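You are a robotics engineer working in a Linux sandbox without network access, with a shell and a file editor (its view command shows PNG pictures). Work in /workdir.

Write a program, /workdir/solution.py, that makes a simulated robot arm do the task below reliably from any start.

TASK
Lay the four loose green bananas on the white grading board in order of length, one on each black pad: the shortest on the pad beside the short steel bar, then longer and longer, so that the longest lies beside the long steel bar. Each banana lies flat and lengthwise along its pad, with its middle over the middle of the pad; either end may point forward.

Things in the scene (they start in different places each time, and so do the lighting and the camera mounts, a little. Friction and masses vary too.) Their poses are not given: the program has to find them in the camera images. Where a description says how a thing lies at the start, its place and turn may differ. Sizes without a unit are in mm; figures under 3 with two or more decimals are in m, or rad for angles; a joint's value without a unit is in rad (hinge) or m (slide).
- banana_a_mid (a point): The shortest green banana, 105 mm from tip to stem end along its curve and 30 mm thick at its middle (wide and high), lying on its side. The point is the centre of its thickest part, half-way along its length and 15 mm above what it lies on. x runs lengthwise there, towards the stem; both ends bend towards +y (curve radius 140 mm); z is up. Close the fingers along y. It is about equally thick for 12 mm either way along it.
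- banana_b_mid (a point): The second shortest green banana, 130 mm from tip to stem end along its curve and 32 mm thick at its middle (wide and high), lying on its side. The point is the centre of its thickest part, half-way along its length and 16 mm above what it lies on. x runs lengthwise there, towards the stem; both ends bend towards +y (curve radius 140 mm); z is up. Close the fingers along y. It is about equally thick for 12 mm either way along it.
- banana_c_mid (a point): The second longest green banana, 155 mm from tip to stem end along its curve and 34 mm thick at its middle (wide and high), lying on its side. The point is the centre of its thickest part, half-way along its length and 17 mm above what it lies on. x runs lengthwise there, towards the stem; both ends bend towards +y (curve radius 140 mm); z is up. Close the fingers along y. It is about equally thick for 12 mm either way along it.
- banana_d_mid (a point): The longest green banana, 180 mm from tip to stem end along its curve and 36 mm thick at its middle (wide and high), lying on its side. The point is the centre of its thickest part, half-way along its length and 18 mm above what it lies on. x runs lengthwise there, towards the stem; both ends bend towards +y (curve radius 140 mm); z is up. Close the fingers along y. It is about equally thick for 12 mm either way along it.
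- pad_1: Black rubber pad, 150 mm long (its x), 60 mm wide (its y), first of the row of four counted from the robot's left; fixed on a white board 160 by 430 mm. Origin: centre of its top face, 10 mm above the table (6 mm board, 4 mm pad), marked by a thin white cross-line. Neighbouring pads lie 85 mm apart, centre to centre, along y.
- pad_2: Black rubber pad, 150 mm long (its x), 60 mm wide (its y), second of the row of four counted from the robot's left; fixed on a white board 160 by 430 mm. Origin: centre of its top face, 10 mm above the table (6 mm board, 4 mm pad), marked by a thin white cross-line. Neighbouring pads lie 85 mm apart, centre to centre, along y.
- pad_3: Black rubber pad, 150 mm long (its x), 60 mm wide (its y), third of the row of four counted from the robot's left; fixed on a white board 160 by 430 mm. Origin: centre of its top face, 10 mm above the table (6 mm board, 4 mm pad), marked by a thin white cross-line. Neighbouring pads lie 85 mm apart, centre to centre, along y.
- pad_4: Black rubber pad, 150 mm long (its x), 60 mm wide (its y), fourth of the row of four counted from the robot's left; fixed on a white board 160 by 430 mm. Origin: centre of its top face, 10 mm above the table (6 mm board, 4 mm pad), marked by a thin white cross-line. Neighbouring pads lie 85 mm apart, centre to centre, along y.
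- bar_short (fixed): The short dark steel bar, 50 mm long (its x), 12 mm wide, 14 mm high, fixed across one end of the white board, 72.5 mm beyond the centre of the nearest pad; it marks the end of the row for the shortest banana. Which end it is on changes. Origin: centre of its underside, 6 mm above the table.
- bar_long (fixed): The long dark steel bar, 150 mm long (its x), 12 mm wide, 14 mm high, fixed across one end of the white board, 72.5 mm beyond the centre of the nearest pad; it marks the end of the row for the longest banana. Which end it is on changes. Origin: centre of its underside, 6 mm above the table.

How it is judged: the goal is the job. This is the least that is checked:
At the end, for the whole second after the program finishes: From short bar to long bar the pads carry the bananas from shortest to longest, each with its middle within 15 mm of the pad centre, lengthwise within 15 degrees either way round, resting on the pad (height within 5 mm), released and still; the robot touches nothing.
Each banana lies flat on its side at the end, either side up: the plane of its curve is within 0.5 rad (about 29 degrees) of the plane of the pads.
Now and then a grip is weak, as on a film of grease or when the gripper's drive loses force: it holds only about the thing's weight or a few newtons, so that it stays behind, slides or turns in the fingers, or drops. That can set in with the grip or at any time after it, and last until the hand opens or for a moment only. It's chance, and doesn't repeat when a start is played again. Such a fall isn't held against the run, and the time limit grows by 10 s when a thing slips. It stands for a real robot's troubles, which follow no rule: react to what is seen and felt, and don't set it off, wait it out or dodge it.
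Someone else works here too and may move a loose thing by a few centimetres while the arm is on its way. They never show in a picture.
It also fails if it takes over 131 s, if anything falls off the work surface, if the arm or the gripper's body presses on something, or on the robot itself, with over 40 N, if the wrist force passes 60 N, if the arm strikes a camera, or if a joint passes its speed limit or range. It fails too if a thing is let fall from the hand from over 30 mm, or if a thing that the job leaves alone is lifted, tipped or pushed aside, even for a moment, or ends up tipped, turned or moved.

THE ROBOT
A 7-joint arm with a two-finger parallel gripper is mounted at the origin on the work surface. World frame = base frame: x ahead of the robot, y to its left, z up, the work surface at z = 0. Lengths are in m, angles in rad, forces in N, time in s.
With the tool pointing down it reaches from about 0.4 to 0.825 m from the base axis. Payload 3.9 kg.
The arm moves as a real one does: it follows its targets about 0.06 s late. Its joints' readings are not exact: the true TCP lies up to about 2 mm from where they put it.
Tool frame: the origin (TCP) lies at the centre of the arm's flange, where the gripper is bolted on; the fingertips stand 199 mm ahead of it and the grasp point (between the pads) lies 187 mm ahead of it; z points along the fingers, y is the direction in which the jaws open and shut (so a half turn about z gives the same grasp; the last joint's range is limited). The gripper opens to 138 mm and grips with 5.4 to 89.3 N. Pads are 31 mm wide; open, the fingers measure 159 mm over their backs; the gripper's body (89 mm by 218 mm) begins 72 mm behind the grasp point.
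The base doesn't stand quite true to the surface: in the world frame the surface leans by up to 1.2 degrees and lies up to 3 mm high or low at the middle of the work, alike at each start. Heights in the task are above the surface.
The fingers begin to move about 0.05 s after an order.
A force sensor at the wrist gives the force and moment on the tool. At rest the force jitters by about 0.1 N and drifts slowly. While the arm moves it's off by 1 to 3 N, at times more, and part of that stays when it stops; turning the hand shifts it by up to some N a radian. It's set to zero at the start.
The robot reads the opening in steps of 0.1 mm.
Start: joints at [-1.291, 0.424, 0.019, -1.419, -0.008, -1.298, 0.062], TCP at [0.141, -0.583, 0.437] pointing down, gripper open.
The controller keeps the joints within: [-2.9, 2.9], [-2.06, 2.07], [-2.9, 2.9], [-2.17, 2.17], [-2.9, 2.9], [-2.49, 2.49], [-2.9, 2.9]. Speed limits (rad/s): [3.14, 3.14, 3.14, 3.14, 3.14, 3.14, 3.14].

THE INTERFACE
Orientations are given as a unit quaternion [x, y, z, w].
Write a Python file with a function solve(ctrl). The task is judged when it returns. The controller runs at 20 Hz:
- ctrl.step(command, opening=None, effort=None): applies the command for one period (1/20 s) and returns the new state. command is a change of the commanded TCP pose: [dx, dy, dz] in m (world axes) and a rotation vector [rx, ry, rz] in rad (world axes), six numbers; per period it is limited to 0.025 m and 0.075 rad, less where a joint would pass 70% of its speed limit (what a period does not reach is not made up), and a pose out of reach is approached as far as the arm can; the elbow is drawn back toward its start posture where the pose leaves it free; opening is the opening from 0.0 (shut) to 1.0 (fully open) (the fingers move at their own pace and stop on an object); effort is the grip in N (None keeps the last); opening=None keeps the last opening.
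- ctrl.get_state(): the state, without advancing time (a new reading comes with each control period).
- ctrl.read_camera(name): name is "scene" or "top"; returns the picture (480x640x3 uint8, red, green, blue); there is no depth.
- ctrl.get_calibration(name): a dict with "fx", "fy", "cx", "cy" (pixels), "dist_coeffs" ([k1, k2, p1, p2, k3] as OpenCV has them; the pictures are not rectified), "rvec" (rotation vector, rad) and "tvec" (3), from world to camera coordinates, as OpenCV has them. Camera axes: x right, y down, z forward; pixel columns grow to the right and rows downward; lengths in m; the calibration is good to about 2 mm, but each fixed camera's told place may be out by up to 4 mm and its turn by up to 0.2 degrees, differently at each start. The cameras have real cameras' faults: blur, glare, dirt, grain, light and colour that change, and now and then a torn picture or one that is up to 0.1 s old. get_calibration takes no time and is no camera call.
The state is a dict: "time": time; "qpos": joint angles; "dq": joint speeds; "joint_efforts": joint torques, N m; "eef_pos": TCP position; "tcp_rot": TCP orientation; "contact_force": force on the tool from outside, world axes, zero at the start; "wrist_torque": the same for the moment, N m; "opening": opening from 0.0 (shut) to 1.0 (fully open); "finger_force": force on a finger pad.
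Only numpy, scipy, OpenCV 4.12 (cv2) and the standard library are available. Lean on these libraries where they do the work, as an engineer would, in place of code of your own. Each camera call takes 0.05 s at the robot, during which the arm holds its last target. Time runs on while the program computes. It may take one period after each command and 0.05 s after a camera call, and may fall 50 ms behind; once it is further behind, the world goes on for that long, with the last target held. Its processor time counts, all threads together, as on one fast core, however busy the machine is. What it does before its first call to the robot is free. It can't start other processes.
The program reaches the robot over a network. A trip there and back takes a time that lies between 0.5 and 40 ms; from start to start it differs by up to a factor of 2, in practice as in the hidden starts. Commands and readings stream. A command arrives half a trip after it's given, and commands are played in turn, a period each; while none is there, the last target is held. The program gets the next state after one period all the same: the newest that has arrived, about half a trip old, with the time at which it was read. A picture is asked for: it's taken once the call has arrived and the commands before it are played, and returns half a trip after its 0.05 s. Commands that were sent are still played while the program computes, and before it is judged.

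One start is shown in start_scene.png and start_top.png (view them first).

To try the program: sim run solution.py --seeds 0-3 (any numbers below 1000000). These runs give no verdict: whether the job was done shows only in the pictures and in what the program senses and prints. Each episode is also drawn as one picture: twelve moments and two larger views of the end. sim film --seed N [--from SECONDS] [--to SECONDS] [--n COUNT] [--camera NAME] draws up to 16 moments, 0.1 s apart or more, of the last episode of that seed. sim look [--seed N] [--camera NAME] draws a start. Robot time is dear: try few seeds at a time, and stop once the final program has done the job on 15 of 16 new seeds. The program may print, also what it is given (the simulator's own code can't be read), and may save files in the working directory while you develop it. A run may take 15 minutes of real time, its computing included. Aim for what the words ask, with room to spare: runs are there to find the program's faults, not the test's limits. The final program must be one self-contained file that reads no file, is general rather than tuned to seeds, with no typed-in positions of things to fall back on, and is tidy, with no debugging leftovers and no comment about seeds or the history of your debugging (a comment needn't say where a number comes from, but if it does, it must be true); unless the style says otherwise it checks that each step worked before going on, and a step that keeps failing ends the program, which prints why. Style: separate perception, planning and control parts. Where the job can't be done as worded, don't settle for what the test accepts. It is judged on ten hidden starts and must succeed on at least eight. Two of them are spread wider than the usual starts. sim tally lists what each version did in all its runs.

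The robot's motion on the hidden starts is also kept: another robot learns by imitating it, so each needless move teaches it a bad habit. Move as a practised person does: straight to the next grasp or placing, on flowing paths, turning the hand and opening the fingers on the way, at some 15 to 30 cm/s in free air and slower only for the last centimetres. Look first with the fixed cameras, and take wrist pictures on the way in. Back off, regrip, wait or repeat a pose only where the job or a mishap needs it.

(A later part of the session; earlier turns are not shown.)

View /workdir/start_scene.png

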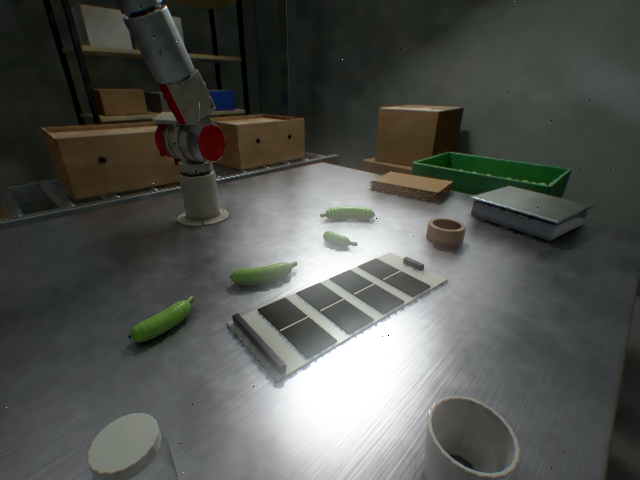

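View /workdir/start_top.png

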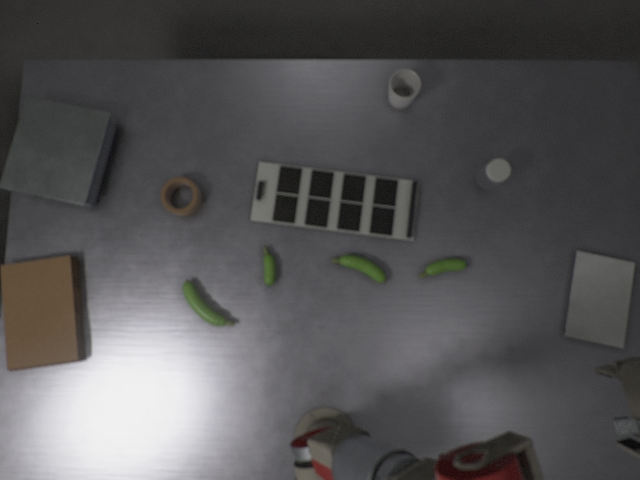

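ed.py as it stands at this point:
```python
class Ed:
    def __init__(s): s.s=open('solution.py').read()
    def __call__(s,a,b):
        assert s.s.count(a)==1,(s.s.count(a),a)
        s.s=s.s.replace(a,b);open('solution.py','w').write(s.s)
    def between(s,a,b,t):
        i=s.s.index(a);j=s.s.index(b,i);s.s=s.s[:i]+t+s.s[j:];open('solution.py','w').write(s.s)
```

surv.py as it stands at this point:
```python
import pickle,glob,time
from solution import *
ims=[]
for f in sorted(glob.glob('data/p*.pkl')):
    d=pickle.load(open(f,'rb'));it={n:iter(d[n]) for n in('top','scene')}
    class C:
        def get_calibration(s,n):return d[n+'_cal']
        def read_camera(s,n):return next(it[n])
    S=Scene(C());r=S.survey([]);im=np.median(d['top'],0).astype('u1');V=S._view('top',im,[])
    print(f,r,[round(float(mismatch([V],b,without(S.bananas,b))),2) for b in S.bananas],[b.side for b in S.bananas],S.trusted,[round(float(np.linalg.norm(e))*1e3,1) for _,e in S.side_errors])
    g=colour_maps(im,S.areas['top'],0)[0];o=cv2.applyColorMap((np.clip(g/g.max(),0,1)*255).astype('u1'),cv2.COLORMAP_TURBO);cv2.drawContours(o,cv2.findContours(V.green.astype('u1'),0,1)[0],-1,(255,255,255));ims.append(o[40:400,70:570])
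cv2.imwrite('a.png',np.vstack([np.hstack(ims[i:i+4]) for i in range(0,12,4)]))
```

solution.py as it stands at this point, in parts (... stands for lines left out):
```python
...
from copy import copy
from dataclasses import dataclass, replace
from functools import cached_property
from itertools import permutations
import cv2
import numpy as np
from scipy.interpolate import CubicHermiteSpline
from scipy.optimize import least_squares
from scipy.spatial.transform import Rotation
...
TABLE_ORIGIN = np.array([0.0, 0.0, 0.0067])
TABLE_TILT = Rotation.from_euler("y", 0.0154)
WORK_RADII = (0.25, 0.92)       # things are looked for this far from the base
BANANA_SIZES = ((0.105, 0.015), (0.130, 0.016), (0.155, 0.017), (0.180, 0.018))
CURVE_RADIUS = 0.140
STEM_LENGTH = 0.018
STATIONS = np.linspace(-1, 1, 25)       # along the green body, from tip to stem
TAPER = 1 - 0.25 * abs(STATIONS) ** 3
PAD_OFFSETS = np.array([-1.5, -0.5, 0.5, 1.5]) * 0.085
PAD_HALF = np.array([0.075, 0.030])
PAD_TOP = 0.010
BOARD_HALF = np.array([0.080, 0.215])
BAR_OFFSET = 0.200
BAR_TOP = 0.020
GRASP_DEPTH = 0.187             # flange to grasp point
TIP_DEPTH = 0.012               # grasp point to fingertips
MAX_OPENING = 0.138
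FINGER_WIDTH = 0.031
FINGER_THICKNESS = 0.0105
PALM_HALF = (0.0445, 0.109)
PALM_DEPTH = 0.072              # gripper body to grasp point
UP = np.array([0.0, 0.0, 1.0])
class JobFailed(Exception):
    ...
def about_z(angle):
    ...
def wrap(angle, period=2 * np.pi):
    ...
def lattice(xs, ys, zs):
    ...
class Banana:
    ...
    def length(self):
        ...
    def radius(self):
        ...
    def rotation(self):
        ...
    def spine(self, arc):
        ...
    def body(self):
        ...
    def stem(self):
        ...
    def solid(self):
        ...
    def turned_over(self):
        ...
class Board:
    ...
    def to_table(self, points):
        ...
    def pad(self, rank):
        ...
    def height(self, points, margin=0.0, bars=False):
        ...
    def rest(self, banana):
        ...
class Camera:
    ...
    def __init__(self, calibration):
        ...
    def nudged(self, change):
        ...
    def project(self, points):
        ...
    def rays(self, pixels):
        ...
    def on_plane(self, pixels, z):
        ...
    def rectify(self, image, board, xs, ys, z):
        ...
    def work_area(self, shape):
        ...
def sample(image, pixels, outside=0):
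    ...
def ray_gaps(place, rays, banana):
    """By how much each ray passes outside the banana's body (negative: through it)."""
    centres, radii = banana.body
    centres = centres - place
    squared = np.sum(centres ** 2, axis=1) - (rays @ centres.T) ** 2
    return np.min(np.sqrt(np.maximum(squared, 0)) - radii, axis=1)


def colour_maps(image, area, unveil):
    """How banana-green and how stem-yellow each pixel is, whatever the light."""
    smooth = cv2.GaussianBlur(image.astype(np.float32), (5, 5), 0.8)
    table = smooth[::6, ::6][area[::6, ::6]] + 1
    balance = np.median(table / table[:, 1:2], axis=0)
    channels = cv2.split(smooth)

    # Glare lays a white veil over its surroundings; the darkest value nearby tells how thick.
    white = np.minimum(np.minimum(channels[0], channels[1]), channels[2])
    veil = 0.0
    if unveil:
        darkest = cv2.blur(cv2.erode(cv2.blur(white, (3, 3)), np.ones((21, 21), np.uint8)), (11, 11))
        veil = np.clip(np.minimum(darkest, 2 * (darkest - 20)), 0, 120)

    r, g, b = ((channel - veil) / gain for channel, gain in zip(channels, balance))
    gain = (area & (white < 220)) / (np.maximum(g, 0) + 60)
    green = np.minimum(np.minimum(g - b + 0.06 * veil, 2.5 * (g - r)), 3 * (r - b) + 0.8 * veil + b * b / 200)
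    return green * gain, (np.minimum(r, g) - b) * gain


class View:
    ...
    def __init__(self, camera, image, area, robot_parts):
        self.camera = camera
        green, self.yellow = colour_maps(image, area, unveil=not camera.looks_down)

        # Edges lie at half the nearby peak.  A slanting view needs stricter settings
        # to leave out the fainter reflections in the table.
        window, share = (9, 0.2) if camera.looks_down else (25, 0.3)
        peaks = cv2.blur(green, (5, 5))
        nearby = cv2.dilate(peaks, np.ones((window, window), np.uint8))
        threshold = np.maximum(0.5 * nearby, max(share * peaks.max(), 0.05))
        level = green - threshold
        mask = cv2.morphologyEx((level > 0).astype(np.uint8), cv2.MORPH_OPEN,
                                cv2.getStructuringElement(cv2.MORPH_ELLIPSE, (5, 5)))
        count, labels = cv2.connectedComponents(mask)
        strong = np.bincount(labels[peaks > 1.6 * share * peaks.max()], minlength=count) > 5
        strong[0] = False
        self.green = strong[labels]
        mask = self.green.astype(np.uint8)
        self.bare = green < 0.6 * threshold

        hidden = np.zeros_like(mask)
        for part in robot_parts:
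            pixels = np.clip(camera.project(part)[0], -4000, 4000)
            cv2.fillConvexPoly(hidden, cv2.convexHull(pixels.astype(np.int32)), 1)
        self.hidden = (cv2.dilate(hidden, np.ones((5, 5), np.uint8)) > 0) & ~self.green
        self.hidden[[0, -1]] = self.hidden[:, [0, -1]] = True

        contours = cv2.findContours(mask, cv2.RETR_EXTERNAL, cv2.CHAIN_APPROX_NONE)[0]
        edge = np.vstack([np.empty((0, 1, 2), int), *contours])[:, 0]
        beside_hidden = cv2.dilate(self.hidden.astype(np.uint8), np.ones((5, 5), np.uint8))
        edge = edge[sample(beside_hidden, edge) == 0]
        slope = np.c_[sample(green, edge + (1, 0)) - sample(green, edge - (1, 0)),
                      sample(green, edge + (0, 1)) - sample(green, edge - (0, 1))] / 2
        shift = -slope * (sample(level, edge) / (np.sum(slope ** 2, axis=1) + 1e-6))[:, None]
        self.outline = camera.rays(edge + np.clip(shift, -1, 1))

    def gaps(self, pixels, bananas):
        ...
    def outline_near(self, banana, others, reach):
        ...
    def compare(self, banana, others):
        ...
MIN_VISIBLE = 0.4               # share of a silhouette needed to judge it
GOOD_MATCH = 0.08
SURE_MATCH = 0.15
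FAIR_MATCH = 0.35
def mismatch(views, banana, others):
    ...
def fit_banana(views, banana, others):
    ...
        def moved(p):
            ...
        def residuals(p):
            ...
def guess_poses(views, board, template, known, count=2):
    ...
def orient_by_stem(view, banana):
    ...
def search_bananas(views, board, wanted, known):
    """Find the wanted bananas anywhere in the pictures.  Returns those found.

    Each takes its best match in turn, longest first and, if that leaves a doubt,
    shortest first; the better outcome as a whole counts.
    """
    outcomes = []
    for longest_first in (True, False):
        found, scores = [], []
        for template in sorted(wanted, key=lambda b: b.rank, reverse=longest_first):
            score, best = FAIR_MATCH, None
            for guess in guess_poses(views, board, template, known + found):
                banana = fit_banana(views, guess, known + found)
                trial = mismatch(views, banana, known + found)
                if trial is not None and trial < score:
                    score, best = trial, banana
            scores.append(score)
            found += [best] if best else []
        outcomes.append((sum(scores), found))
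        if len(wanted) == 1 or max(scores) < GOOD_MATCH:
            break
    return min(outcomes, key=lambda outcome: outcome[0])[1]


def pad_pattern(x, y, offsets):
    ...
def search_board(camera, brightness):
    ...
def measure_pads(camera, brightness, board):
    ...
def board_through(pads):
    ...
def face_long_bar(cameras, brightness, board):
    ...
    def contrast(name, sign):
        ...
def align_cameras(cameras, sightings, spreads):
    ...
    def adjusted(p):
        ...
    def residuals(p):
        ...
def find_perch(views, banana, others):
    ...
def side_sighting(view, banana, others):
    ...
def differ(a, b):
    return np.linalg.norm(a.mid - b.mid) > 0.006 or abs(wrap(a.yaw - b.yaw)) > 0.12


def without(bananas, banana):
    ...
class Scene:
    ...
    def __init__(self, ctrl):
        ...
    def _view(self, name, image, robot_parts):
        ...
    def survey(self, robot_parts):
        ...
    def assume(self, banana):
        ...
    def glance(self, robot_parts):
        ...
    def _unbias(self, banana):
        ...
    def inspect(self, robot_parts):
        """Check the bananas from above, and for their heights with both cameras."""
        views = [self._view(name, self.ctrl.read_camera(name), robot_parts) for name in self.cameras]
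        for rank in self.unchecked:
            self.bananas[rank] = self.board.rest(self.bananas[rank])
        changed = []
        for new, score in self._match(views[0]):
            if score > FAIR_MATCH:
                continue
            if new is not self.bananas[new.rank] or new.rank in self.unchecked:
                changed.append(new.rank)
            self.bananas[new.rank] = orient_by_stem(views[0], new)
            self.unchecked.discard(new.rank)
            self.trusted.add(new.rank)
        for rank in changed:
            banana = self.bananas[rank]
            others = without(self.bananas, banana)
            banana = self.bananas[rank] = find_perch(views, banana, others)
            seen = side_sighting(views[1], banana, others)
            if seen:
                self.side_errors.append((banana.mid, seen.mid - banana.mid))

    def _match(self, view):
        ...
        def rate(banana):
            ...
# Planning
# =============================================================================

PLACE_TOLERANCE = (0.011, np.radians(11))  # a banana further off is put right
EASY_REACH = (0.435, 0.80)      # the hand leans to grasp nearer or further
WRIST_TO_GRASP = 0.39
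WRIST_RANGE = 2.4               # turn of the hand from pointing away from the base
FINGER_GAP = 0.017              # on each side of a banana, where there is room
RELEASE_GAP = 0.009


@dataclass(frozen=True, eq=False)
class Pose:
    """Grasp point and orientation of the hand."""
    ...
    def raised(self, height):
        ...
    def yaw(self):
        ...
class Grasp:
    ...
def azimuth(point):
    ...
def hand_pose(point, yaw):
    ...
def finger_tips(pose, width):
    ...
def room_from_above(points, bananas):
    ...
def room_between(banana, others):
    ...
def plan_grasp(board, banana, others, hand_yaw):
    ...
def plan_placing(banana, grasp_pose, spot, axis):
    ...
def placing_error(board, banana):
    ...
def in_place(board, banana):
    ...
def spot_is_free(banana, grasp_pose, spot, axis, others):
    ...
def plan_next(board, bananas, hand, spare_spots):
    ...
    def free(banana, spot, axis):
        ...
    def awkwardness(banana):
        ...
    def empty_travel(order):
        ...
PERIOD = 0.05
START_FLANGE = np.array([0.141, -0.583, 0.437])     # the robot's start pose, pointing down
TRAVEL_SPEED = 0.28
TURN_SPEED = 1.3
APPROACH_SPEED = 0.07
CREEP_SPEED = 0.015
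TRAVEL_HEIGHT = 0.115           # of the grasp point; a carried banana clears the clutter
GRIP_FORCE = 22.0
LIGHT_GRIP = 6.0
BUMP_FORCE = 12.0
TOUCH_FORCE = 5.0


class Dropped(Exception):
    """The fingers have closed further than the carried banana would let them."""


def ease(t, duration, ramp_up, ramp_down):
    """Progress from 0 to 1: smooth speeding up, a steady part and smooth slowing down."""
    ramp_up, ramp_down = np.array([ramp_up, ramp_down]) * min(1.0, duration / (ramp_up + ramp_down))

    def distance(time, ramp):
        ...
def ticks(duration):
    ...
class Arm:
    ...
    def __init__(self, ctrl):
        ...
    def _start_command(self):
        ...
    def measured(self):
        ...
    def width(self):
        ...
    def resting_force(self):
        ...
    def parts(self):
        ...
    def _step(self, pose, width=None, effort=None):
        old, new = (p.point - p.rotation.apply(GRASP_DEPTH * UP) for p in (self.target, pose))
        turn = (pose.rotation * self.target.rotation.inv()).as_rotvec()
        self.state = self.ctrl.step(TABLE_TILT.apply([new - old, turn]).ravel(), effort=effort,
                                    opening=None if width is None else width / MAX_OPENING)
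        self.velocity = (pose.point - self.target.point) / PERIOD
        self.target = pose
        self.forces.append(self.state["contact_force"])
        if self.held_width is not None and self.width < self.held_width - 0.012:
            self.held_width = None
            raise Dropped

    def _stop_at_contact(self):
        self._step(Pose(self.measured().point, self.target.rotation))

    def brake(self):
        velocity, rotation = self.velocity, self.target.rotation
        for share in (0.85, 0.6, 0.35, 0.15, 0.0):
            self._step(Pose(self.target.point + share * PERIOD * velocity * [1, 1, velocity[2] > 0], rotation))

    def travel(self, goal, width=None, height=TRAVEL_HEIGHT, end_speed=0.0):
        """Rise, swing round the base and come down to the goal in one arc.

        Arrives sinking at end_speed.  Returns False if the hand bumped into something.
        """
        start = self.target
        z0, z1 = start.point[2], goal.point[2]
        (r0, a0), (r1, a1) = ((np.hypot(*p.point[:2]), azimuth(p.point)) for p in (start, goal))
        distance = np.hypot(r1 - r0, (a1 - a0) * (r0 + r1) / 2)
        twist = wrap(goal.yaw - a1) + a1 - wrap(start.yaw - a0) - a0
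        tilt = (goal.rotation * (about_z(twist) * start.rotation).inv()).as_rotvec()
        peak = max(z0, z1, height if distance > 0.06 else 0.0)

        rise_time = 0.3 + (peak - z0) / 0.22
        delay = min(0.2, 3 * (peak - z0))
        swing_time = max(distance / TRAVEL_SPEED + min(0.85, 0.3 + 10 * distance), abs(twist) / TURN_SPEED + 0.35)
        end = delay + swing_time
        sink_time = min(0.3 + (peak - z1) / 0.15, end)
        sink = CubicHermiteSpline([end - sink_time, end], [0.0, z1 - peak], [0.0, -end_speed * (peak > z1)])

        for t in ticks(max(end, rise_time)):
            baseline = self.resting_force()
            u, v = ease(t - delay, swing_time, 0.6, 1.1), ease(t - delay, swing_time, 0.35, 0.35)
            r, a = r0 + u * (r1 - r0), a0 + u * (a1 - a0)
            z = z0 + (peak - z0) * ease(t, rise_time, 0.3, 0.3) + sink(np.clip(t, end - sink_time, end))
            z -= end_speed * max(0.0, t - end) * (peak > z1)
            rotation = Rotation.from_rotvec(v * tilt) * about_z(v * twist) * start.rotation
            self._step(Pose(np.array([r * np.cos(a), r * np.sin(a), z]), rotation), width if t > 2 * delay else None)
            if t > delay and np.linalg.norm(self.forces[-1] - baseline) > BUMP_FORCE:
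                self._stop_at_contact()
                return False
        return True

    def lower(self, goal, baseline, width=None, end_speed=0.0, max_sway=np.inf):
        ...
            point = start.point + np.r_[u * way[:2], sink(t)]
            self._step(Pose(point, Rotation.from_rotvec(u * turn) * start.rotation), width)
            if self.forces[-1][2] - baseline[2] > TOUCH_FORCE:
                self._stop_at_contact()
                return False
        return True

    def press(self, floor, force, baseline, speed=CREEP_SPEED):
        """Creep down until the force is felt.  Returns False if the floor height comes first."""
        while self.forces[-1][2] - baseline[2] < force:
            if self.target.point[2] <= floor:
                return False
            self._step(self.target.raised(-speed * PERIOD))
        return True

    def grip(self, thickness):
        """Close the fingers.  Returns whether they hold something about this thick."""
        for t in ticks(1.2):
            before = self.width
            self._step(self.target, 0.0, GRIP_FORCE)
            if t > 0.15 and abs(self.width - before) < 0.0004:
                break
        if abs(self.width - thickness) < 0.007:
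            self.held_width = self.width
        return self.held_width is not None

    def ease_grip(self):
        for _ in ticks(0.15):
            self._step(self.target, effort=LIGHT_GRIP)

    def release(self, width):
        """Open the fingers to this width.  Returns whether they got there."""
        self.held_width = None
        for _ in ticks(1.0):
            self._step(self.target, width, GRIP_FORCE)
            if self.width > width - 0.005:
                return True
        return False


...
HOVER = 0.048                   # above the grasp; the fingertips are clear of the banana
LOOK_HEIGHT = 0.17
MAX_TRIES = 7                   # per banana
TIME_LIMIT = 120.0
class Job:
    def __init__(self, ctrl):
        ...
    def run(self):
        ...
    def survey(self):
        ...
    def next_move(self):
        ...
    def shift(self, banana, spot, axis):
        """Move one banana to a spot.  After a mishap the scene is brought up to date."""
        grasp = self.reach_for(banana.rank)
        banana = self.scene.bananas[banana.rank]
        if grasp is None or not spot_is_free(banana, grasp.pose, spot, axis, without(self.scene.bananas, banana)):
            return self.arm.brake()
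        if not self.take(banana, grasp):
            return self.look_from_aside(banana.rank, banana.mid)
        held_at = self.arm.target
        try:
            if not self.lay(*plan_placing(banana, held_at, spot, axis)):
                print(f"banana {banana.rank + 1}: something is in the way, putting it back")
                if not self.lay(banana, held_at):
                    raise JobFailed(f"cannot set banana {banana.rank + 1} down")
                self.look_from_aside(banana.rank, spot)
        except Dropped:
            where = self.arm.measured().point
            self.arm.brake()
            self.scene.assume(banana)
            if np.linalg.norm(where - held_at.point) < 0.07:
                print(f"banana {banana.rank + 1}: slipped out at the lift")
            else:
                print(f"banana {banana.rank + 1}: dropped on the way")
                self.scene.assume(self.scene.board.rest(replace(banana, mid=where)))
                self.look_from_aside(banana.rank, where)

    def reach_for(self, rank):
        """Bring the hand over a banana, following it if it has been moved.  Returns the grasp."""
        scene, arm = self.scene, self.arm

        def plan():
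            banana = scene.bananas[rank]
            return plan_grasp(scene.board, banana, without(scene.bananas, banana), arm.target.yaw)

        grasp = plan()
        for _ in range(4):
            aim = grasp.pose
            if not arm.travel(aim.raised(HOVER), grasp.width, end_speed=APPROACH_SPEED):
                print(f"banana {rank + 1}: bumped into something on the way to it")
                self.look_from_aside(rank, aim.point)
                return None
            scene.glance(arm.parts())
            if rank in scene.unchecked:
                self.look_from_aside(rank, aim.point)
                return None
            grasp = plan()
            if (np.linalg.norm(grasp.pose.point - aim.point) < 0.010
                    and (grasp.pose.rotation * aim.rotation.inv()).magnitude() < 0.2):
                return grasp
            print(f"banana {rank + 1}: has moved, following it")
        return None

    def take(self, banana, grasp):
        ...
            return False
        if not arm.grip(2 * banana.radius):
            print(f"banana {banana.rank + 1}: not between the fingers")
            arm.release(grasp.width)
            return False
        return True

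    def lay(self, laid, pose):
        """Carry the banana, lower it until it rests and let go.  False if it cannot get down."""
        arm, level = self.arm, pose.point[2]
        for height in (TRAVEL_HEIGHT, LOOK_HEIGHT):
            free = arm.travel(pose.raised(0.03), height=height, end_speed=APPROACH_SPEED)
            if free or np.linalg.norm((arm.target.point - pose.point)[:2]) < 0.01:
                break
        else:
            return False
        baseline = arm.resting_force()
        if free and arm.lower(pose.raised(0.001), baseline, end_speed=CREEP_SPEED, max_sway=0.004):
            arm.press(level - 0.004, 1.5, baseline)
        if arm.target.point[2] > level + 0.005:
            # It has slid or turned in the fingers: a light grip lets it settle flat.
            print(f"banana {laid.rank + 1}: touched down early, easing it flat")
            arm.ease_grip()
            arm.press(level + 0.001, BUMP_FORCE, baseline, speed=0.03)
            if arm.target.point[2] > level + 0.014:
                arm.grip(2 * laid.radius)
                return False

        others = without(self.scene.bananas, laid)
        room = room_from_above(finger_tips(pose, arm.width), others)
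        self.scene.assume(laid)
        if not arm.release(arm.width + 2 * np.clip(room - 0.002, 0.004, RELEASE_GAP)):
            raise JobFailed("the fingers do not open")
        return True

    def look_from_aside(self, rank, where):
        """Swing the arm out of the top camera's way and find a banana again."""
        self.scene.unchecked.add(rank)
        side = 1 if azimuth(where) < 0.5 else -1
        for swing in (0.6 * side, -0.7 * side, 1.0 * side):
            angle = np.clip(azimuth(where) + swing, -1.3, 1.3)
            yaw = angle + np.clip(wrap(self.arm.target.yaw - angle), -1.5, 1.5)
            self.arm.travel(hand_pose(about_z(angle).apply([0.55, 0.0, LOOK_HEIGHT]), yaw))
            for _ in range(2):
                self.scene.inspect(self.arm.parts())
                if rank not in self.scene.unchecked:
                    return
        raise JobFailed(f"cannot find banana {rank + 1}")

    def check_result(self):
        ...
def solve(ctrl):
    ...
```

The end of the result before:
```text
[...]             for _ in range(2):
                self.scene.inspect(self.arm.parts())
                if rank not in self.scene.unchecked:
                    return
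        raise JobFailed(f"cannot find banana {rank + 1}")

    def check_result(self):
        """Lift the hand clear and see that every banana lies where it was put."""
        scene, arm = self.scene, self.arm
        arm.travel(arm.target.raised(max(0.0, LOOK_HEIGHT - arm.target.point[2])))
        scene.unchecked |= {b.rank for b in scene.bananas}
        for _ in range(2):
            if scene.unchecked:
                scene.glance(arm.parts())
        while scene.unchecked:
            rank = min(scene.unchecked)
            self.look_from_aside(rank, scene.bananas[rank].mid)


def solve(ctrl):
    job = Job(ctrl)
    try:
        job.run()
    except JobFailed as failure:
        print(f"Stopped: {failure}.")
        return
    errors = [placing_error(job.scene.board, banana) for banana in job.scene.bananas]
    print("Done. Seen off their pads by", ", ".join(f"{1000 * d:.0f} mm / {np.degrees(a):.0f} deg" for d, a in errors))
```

```bash
cd /workdir; python3 - <<'E'
from ed import Ed
r=Ed()
# perception
r("def colour_maps(image, area, unveil):","def colour_maps(image, area, slanting):")
r("    if unveil:","    if slanting:")
r("unveil=not camera.looks_down","slanting=not camera.looks_down")
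r("    gain = (area & (white < 220)) / (np.maximum(g, 0) + 60)\n","""    # From the side a banana is half in shade, so brightness is divided out more fully.
    gain = (area & (white < 220)) / (np.maximum(g, 0) + 60 if slanting else 0.3 * g + 130)
""")
r('''            for guess in guess_poses(views, board, template, known + found):
                banana = fit_banana(views, guess, known + found)
                trial = mismatch(views, banana, known + found)
                if trial is not None and trial < score:
                    score, best = trial, banana
''','''            for guess in guess_poses(views, board, template, known + found):
                banana = fit_banana(views, guess, known + found)
                trial = mismatch(views, banana, known + found)
                if trial is not None and trial < score:
                    score, best = trial, banana
            if score > GOOD_MATCH and not views[0].camera.looks_down:
                # It may have rolled onto its other side.
                for guess in guess_poses(views, board, replace(template, side=-template.side), known + found, 1):
                    banana = fit_banana(views, guess, known + found)
                    trial = mismatch(views, banana, known + found)
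                    if trial is not None and trial < score - 0.05:
                        score, best = trial, banana
''')
r("> 0.006 or abs(wrap(a.yaw - b.yaw)) > 0.12","> 0.006 or abs(wrap(a.yaw - b.yaw)) > 0.12 or a.side != b.side")
r('''            if new is not self.bananas[new.rank] or new.rank in self.unchecked:
                changed.append(new.rank)
''','''            old = self.bananas[new.rank]
            if new is not old or new.rank in self.unchecked:
                changed.append(new.rank)
            if abs(wrap(new.yaw - old.yaw)) > np.pi / 2:
                new = new.turned_over()     # rolling over is likelier than spinning round
''')
r("FINGER_GAP = 0.017 ","FINGER_GAP = 0.016 ")
# control
r('''class Dropped(Exception):
    """The fingers have closed further than the carried banana would let them."""''','''class Slipped(Exception):
    """The fingers have closed further than a well held banana would let them."""''')
r('''self.held_width - 0.012:
            self.held_width = None
            raise Dropped''','''self.held_width - 0.003:
            self.held_width = None
            raise Slipped''')
r('''    def travel(self''','''    def still_holding(self):
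        """After a slip: stop, and feel whether part of the banana is still between the fingers."""
        self.brake()
        for _ in ticks(0.5):
            before = self.width
            if before < EMPTY_WIDTH:
                return False
            self._step(self.target)
            if abs(self.width - before) < 0.0003:
                break
        self.held_width = self.width
        return True

    def travel(self''')
r("TOUCH_FORCE = 5.0\n","TOUCH_FORCE = 5.0\nEMPTY_WIDTH = 0.004\n")
r("        delay = min(0.2, 3 * (peak - z0))\n","        delay = min(0.2, 3 * (peak - z0)) if distance > 0.06 else rise_time - 0.3\n")
r("width if t > 2 * delay else None","width if t > min(2 * delay, rise_time) else None")
r.between("    def press(","    def grip(",'''    def touch(self, floor, baseline):
        """Creep down until the support is felt, but no lower than the floor height."""
        while self.forces[-1][2] - baseline[2] < 1.5 and self.target.point[2] > floor:
            self._step(self.target.raised(-CREEP_SPEED * PERIOD))

    def lay_flat(self, level, baseline):
        """Bring down a banana that hangs askew and touches with one end.  Returns whether it got down.

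        The hand gives way sideways as it sinks, so that the banana pivots on that end.
        Towards the end a light grip lets it turn flat between the fingers.
        """
        self.held_width = None
        along = self.target.rotation.apply([1.0, 0.0, 0.0]) * [1, 1, 0]
        leeway, push, effort = self.target.point[2] - level, 0.0, GRIP_FORCE
        for _ in ticks(1.0 + leeway / 0.015):
            height, force = self.target.point[2] - level, self.forces[-1] - baseline
            if height < 0.002 or self.width < EMPTY_WIDTH:
                return True
            if height < 0.014 or force[2] > 0.8 * BUMP_FORCE:
                effort = LIGHT_GRIP
            push += 0.4 * (force @ along - push)
            aside = 0.04 * np.clip(push / 2, -1, 1) * min(1.3, height / 0.04) * (leeway > 0)
            down = 0.04 * np.clip(1 - force[2] / BUMP_FORCE, -0.2, 1)
            leeway -= abs(aside) * PERIOD
            self._step(Pose(self.target.point + PERIOD * (aside * along - down * UP), self.target.rotation),
                       effort=effort)
        self._step(self.target, effort=GRIP_FORCE)
        return self.target.point[2] - level < 0.018

''')
r("            self.held_width = self.width\n        return self.held_width is not None","            self.held_width = min(self.width, thickness)\n        return self.held_width is not None")
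r.between("    def ease_grip","    def release","")
r.between("        held_at = self.arm.target","    def reach_for",'''        self.carry((banana, self.arm.target), plan_placing(banana, self.arm.target, spot, axis))

''')
r.between("    def lay(self","    def look_from_aside",'''    def carry(self, origin, goal):
        """Carry the banana from origin to goal, each a banana pose with its hand pose, and let go."""
        arm, name = self.arm, f"banana {origin[0].rank + 1}"
        laid, pose = goal
        for attempt in range(5):
            try:
                if self.set_down(pose, hanging=attempt > 0):
                    return self.let_go(laid, pose)
                print(f"{name}: touched something on the way down")
                laid, pose = origin if attempt > 0 else goal
            except Slipped:
                where = arm.measured()
                laid, pose = min(origin, goal, key=lambda end: np.linalg.norm(end[1].point - where.point))
                if not arm.still_holding():
                    print(f"{name}: slipped out of the fingers")
                    return self.find_fallen(laid, pose, where)
                print(f"{name}: slid in the fingers, setting it down")
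        raise JobFailed(f"cannot set {name} down")

    def set_down(self, pose, hanging):
        """Bring the banana down until it rests; from higher up if it may hang below the fingers."""
        arm, level = self.arm, pose.point[2]

        def above_spot():
            return np.linalg.norm((arm.target.point - pose.point)[:2]) < 0.015

        free = True
        if not hanging:
            free = arm.travel(pose.raised(0.03), end_speed=APPROACH_SPEED)
        elif not above_spot():
            free = arm.travel(pose.raised(LOOK_HEIGHT - level), height=LOOK_HEIGHT)
        if not above_spot():
            return False
        baseline = arm.resting_force()
        if free and arm.lower(pose.raised(0.001), baseline, end_speed=CREEP_SPEED, max_sway=0.004):
            arm.touch(level - 0.004, baseline)
        if arm.target.point[2] < level + 0.005:
            return True
        print("the banana touched down early, easing it flat")
        return arm.lay_flat(level, baseline)

    def let_go(self, laid, pose):
        arm, scene = self.arm, self.scene
        as_planned = np.linalg.norm(arm.target.point - pose.point) < 0.010 and arm.width > 2 * laid.radius - 0.003
        room = room_from_above(finger_tips(arm.target, arm.width), without(scene.bananas, laid))
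        if not arm.release(max(arm.width, 2 * laid.radius) + 2 * np.clip(room - 0.002, 0.004, RELEASE_GAP)):
            raise JobFailed("the fingers do not open")
        scene.assume(laid)
        if not as_planned:
            self.look_from_aside(laid.rank, laid.mid)

    def find_fallen(self, laid, pose, where):
        """The banana left the hand at where.  Close to an end of its way, the next glance will do."""
        if np.linalg.norm(where.point - pose.point) < 0.06:
            self.scene.assume(laid)
        else:
            fallen = replace(laid, mid=where.point, yaw=laid.yaw + where.yaw - pose.yaw)
            self.scene.assume(self.scene.board.rest(fallen))
            self.look_from_aside(laid.rank, where.point)

''')
E
python3 surv.py | cut -c1-90; python3 - <<'E'
s=open('/workdir/mkdbg.sh').read()
s=s.replace("cp solution.py dbg.py;","cp solution.py dbg.py; echo \"_INJ='$1'\" >> dbg.py;")
s=s.replace("    try:\n        _solve(r)","""    cnt=[0,0];og=Job.take;os_=Arm._step;pg=plan_grasp;rng=np.random.default_rng(int(abs(ctrl.get_calibration('top')['tvec'][0])*1e6));fire=[None];seen=set()
    def take(self,b,g):
        first=b.rank not in seen;seen.add(b.rank)
        if _INJ=='dangle' and first and len(seen) in(1,3):
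            s=b.side*0+rng.choice([-1,1])*(b.length/2-.025)-.009;p=b.spine([s])[0];print('INJ dangle',b.rank,round(s,3))
            g=replace(g,pose=Pose(np.r_[p[:2],g.pose.point[2]],about_z(s/.14*b.side)*g.pose.rotation));self.arm.travel(g.pose.raised(.045));x=og(self,b,g);fire[0]=['weak',14,12];return x
        x=og(self,b,g)
        if _INJ=='drop' and first and len(seen) in(2,4): fire[0]=['drop',int(rng.integers(20,38)),3];print('INJ drop',b.rank,fire[0])
        return x
    def step(self,pose,width=None,effort=None):
        f=fire[0]
        if f:
            f[1]-=1
            if f[1]<0:
                f[2]-=1
                if f[0]=='drop': width=.045 if f[2]>=0 else 0.
                else: effort=5.4 if f[2]>=0 else 22
                if f[2]<0: fire[0]=None
        return os_(self,pose,width,effort)
    Job.take=take;Arm._step=step
    try:
        _solve(r)""")
open('/workdir/mkdbg.sh','w').write(s)
E
./mkdbg.sh drop; sim run dbg.py --seeds 20-22 ; ./mkdbg.sh dangle; sim run dbg.py --seeds 23-24
```

```text
data/p00.pkl None [0.0, 0.0, 0.0, 0.0] [1, 1, 1, 1] set() [1.3, 0.9, 1.3, 2.2]
data/p01.pkl None [0.0, 0.0, 0.0, 0.0] [1, 1, 1, 1] set() [1.0, 0.2, 4.2, 3.5]
data/p02.pkl None [0.0, 0.0, 0.0, 0.0] [1, 1, 1, 1] set() [2.2, 1.6, 1.9, 1.3]
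data/p03.pkl None [0.0, 0.0, 0.0, 0.0] [1, 1, 1, 1] set() [2.0, 5.3, 1.8, 1.7]
data/p04.pkl None [0.0, 0.0, 0.0, 0.0] [1, 1, 1, 1] set() [0.1, 2.1, 0.7, 3.1]
data/p05.pkl None [0.0, 0.0, 0.0, 0.0] [1, 1, 1, 1] set() [1.9, 0.9, 1.7, 1.1]
data/p06.pkl None [0.0, 0.0, 0.0, 0.0] [1, 1, 1, 1] set() [1.8, 0.9, 2.0, 3.8]
data/p07.pkl None [0.0, 0.0, 0.0, 0.0] [1, 1, 1, 1] set() [1.6, 2.4, 2.1, 0.4]
data/p08.pkl None [0.0, 0.0, 0.0, 0.0] [1, 1, 1, 1] set() [2.4, 2.1, 4.6, 1.3]
data/p09.pkl None [0.0, 0.0, 0.0, 0.0] [1, 1, 1, 1] set() [0.8, 2.6, 2.2, 1.1]
data/p10.pkl None [0.0, 0.0, 0.0, 0.0] [1, 1, 1, 1] set() [0.7, 1.2, 4.5, 1.1]
data/p11.pkl None [0.0, 0.0, 0.0, 0.0] [1, 1, 1, 1] set() [0.6, 2.0, 2.2, 2.2]
data/p12.pkl None [0.0, 0.0, 0.0, 0.0] [1, 1, 1, 1] set() [1.5, 7.5, 4.5, 5.5]
data/p13.pkl None [0.0, 0.0, 0.0, 0.0] [1, 1, 1, 1] set() [1.7, 0.5, 1.7, 2.5]
seed 20: ran (41.71 s, 0.34 s of it while the program computed)
  peaks (forces smoothed over 0.04 s; joint_speed as a share of its limit): {'wrist_N': 7.79, 'joint_speed': 0.34}; upsets: ['banana_a was moved 26 mm at 5.1 s']
  printed:
    4.04 grip 0.032 32.9 ff 21.5 err [-1.5  0.6 -0.6]
    7.59   release w 32.9 err [ 0.6 -0.1  1.9] z 25.1 F [-0.7 -0.5  2.2]
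    banana 1: has moved, following it
    11.47 grip 0.03 30.6 ff 21.5 err [ 0.2  0.3 -0.3]
    INJ drop 0 ['drop', 27, 3]
    banana 1: slipped out of the fingers
    16.79 grip 0.034 34.8 ff 21.8 err [-1.  -1.1 -0.4]
    19.94   release w 34.8 err [-0.1 -0.  -0.5] z 30.7 F [-2.6 -0.6  7.2]
    23.4 grip 0.036 37.1 ff 21.6 err [ 0.1 -0.1 -0.8]
    INJ drop 3 ['drop', 29, 3]
    banana 4: slipped out of the fingers
    28.57 grip 0.03 30.4 ff 22.0 err [ 0.2 -0.2  0.2]
    30.27   release w 30.4 err [1.6 0.4 2.2] z 26.2 F [-0.6 -0.7  2.8]
    33.63 grip 0.036 37.0 ff 21.8 err [ 0.2 -0.5  0.1]
    35.23   release w 37.0 err [-0.6  1.1  1.4] z 28.1 F [-2.4 -0.3  3.8]
    Done. Seen off their pads by 0 mm / 0 deg, 3 mm / 2 deg, 4 mm / 2 deg, 5 mm / 3 deg
    END 36.6
       TRUE 0 [-0.4  0.5] 2.0 m 0.0 belief err [ 0.4 -0.5]
       TRUE 1 [ 1.1 -0.3] -0.0 m 0.0 belief err [-1.6  3.4]
       TRUE 2 [3.9 2.3] -1.3 m 0.01 belief err [-2.9  1.5]
       TRUE 3 [-7.   1.1] 3.0 m 0.0 belief err [2.8 0.8]
    log 0.0051
seed 21: ran (42.1 s, 0.74 s of it while the program computed)
  peaks (forces smoothed over 0.04 s; joint_speed as a share of its limit): {'wrist_N': 6.58, 'joint_speed': 0.37}
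  printed:
    4.32 grip 0.036 37.0 ff 21.5 err [ 0.5 -0.2  0.2]
    6.92   release w 37.0 err [-0.3 -0.7  1.1] z 27.9 F [0.  0.5 0.7]
    10.08 grip 0.03 30.4 ff 21.7 err [ 0.4  0.2 -0.1]
    INJ drop 0 ['drop', 25, 3]
    banana 1: slipped out of the fingers
    16.83 grip 0.032 32.8 ff 21.5 err [-0.5 -1.1 -0.2]
    20.43   release w 32.8 err [ 0.5 -0.2  1.9] z 25.9 F [-0.3  0.   2.1]
    23.35 grip 0.03 35.6 ff 20.4 err [-1.7 -0.4 -0.8]
    the banana touched down early, easing it flat
    25.6   release w 32.5 err [0.3 2.1 2.7] z 35.4 F [-0.8  1.3  3.4]
    28.81 grip 0.034 34.8 ff 21.9 err [ 0.1 -0.3  0.2]
    INJ drop 2 ['drop', 36, 3]
    banana 3: slipped out of the fingers
    33.99 grip 0.034 34.9 ff 21.6 err [ 0.4 -0.1  0.3]
    35.64   release w 34.9 err [0.3 0.8 1.5] z 27.2 F [-0.4  0.   1.6]
    Done. Seen off their pads by 10 mm / 7 deg, 6 mm / 2 deg, 6 mm / 1 deg, 5 mm / 1 deg
    END 37.01
       TRUE 0 [4.2 6.8] 4.3 m 0.0 belief err [0.3 2.1]
       TRUE 1 [1.2 2.3] -0.5 m 0.01 belief err [1.4 3.4]
       TRUE 2 [-0.7  3.3] 0.4 m 0.0 belief err [0.7 2.5]
       TRUE 3 [-1.   2.3] 1.2 m 0.0 belief err [3.  1.8]
    log 0.0081
seed 22: ran (62.93 s, 0.94 s of it while the program computed)
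  peaks (forces smoothed over 0.04 s; joint_speed as a share of its limit): {'wrist_N': 13.98, 'joint_speed': 0.41}
  printed:
    4.67 grip 0.032 32.7 ff 21.7 err [-1.4 -1.  -0.3]
    7.82   release w 32.7 err [0.5 0.1 1.6] z 25.6 F [0.1 0.4 1.6]
    11.24 grip 0.034 34.8 ff 21.9 err [ 0.2 -0.2  0.2]
    INJ drop 2 ['drop', 25, 3]
    banana 3: slipped out of the fingers
    18.3 grip 0.036 37.1 ff 21.6 err [-1.4  0.4 -0.6]
    21.9   release w 37.1 err [0.5 0.  1.6] z 27.6 F [0.2 0.1 1.8]
    25.07 grip 0.03 30.5 ff 21.7 err [-0.3 -0.4 -1.7]
    INJ drop 0 ['drop', 28, 3]
    banana 1: slipped out of the fingers
    banana 3: the fingers landed on something
    34.83 grip 0.03 30.9 ff 21.3 err [0.3 0.3 0.2]
    36.48   release w 30.9 err [1.4 0.5 2.1] z 26.1 F [ 0.1 -0.   3. ]
    banana 3: the fingers landed on something
    banana 3: the fingers landed on something
    49.8 grip 0.034 34.8 ff 21.9 err [ 0.4 -0.2  0.2]
    51.8   release w 34.8 err [0.5 0.4 1.5] z 27.2 F [ 0.1 -0.   2.4]
    55.55 grip 0.032 32.8 ff 21.5 err [ 0.5 -0.1  0.1]
    57.1   release w 32.8 err [0.7 0.  2.8] z 26.0 F [0.3 0.3 5.9]
    Done. Seen off their pads by 4 mm / 1 deg, 2 mm / 1 deg, 6 mm / 3 deg, 4 mm / 3 deg
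    END 58.48
       TRUE 0 [3.7 1.2] -0.6 m 0.0 belief err [-0.5  0.4]
       TRUE 1 [-0.2  0.5] 2.6 m 0.0 belief err [-1.   0.4]
       TRUE 2 [-1.1  0.3] -0.3 m 0.0 belief err [-3.   3.3]
       TRUE 3 [-0.6  0.3] 1.0 m 0.0 belief err [2.1 3.5]
    log 0.0294
seed 20 drawn, picture: /workdir/pics/film_37_20.png
seed 21 drawn, picture: /workdir/pics/film_37_21.png
seed 22 drawn, picture: /workdir/pics/film_37_22.png
3 run
seed 23: ran (38.63 s, 0.33 s of it while the program computed)
  peaks (forces smoothed over 0.04 s; joint_speed as a share of its limit): {'wrist_N': 4.52, 'joint_speed': 0.34}; upsets: ['banana_a was moved 27 mm at 9.6 s']
  printed:
    INJ dangle 2 -0.062
    5.31 grip 0.034 29.0 ff 21.6 err [0.  0.1 0.2]
    8.61   release w 29.0 err [ 0.2 -0.   1.5] z 27.2 F [-1.6  0.9  1.2]
    banana 1: has moved, following it
    14.35 grip 0.03 30.4 ff 21.7 err [ 0.1 -0.2  0.3]
    17.95   release w 30.4 err [ 0.5 -0.1  1.7] z 26.5 F [-0.9  0.9  2.1]
    INJ dangle 1 0.031
    21.81 grip 0.032 27.2 ff 21.7 err [ 1.6 -0.9 -0.6]
    24.51   release w 27.2 err [-0.1 -3.1  1.1] z 25.1 F [-0.7 -0.3  2.8]
    30.23 grip 0.036 37.1 ff 21.9 err [0.3 0.1 0.2]
    32.78   release w 37.1 err [ 0.3 -0.2  1.5] z 28.3 F [-0.8  0.5 -0.1]
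    Done. Seen off their pads by 1 mm / 0 deg, 6 mm / 0 deg, 1 mm / 0 deg, 5 mm / 2 deg
    END 34.14
       TRUE 0 [-1.4  0.5] 1.2 m 0.0 belief err [1.7 0.6]
       TRUE 1 [-5.5 -3.3] 0.4 m 0.01 belief err [ 0.1 -0.1]
       TRUE 2 [-0.4 -1.4] -0.2 m 0.0 belief err [0.  0.1]
       TRUE 3 [-3.  1.] 1.5 m 0.0 belief err [7.5 0.2]
    log 0.0011
seed 24: ran (34.67 s, 0.38 s of it while the program computed)
  peaks (forces smoothed over 0.04 s; joint_speed as a share of its limit): {'wrist_N': 4.99, 'joint_speed': 0.26}; upsets: ['banana_a was moved 35 mm at 6.6 s']
  printed:
    INJ dangle 1 -0.049
    4.64 grip 0.032 27.8 ff 20.7 err [ 0.5 -0.4  0.2]
    8.14   release w 27.4 err [0.  7.3 0.5] z 26.0 F [-0.4  1.8  2.3]
    12.43 grip 0.034 35.1 ff 21.5 err [-0.4 -0.8 -0. ]
    15.43   release w 35.1 err [-0.3  0.   1.3] z 27.1 F [-0.   0.6  1.4]
    INJ dangle 0 -0.036
    19.49 grip 0.03 30.9 ff 21.4 err [ 0.3 -0.1  0.3]
    22.59   release w 30.8 err [ 0.5 -0.1  1.7] z 26.5 F [0.1 0.3 2. ]
    25.9 grip 0.036 37.4 ff 21.3 err [ 0.4  0.2 -0.3]
    29.05   release w 37.4 err [0.4 0.3 1.5] z 27.5 F [0.5 0.4 1. ]
    Done. Seen off their pads by 4 mm / 1 deg, 10 mm / 2 deg, 5 mm / 0 deg, 0 mm / 0 deg
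    END 30.37
       TRUE 0 [0.4 4.6] 1.3 m 0.0 belief err [ 1.  -0.3]
       TRUE 1 [ 1.4 10.4] 2.9 m 0.0 belief err [ 0.3 -0.2]
       TRUE 2 [-0.2  4.8] 0.8 m 0.0 belief err [0.3 0.5]
       TRUE 3 [-1.6  5.3] 1.9 m 0.0 belief err [ 1.6 -5.3]
    log 0.0236
seed 23 drawn, picture: /workdir/pics/film_39_23.png
seed 24 drawn, picture: /workdir/pics/film_39_24.png
2 run
```

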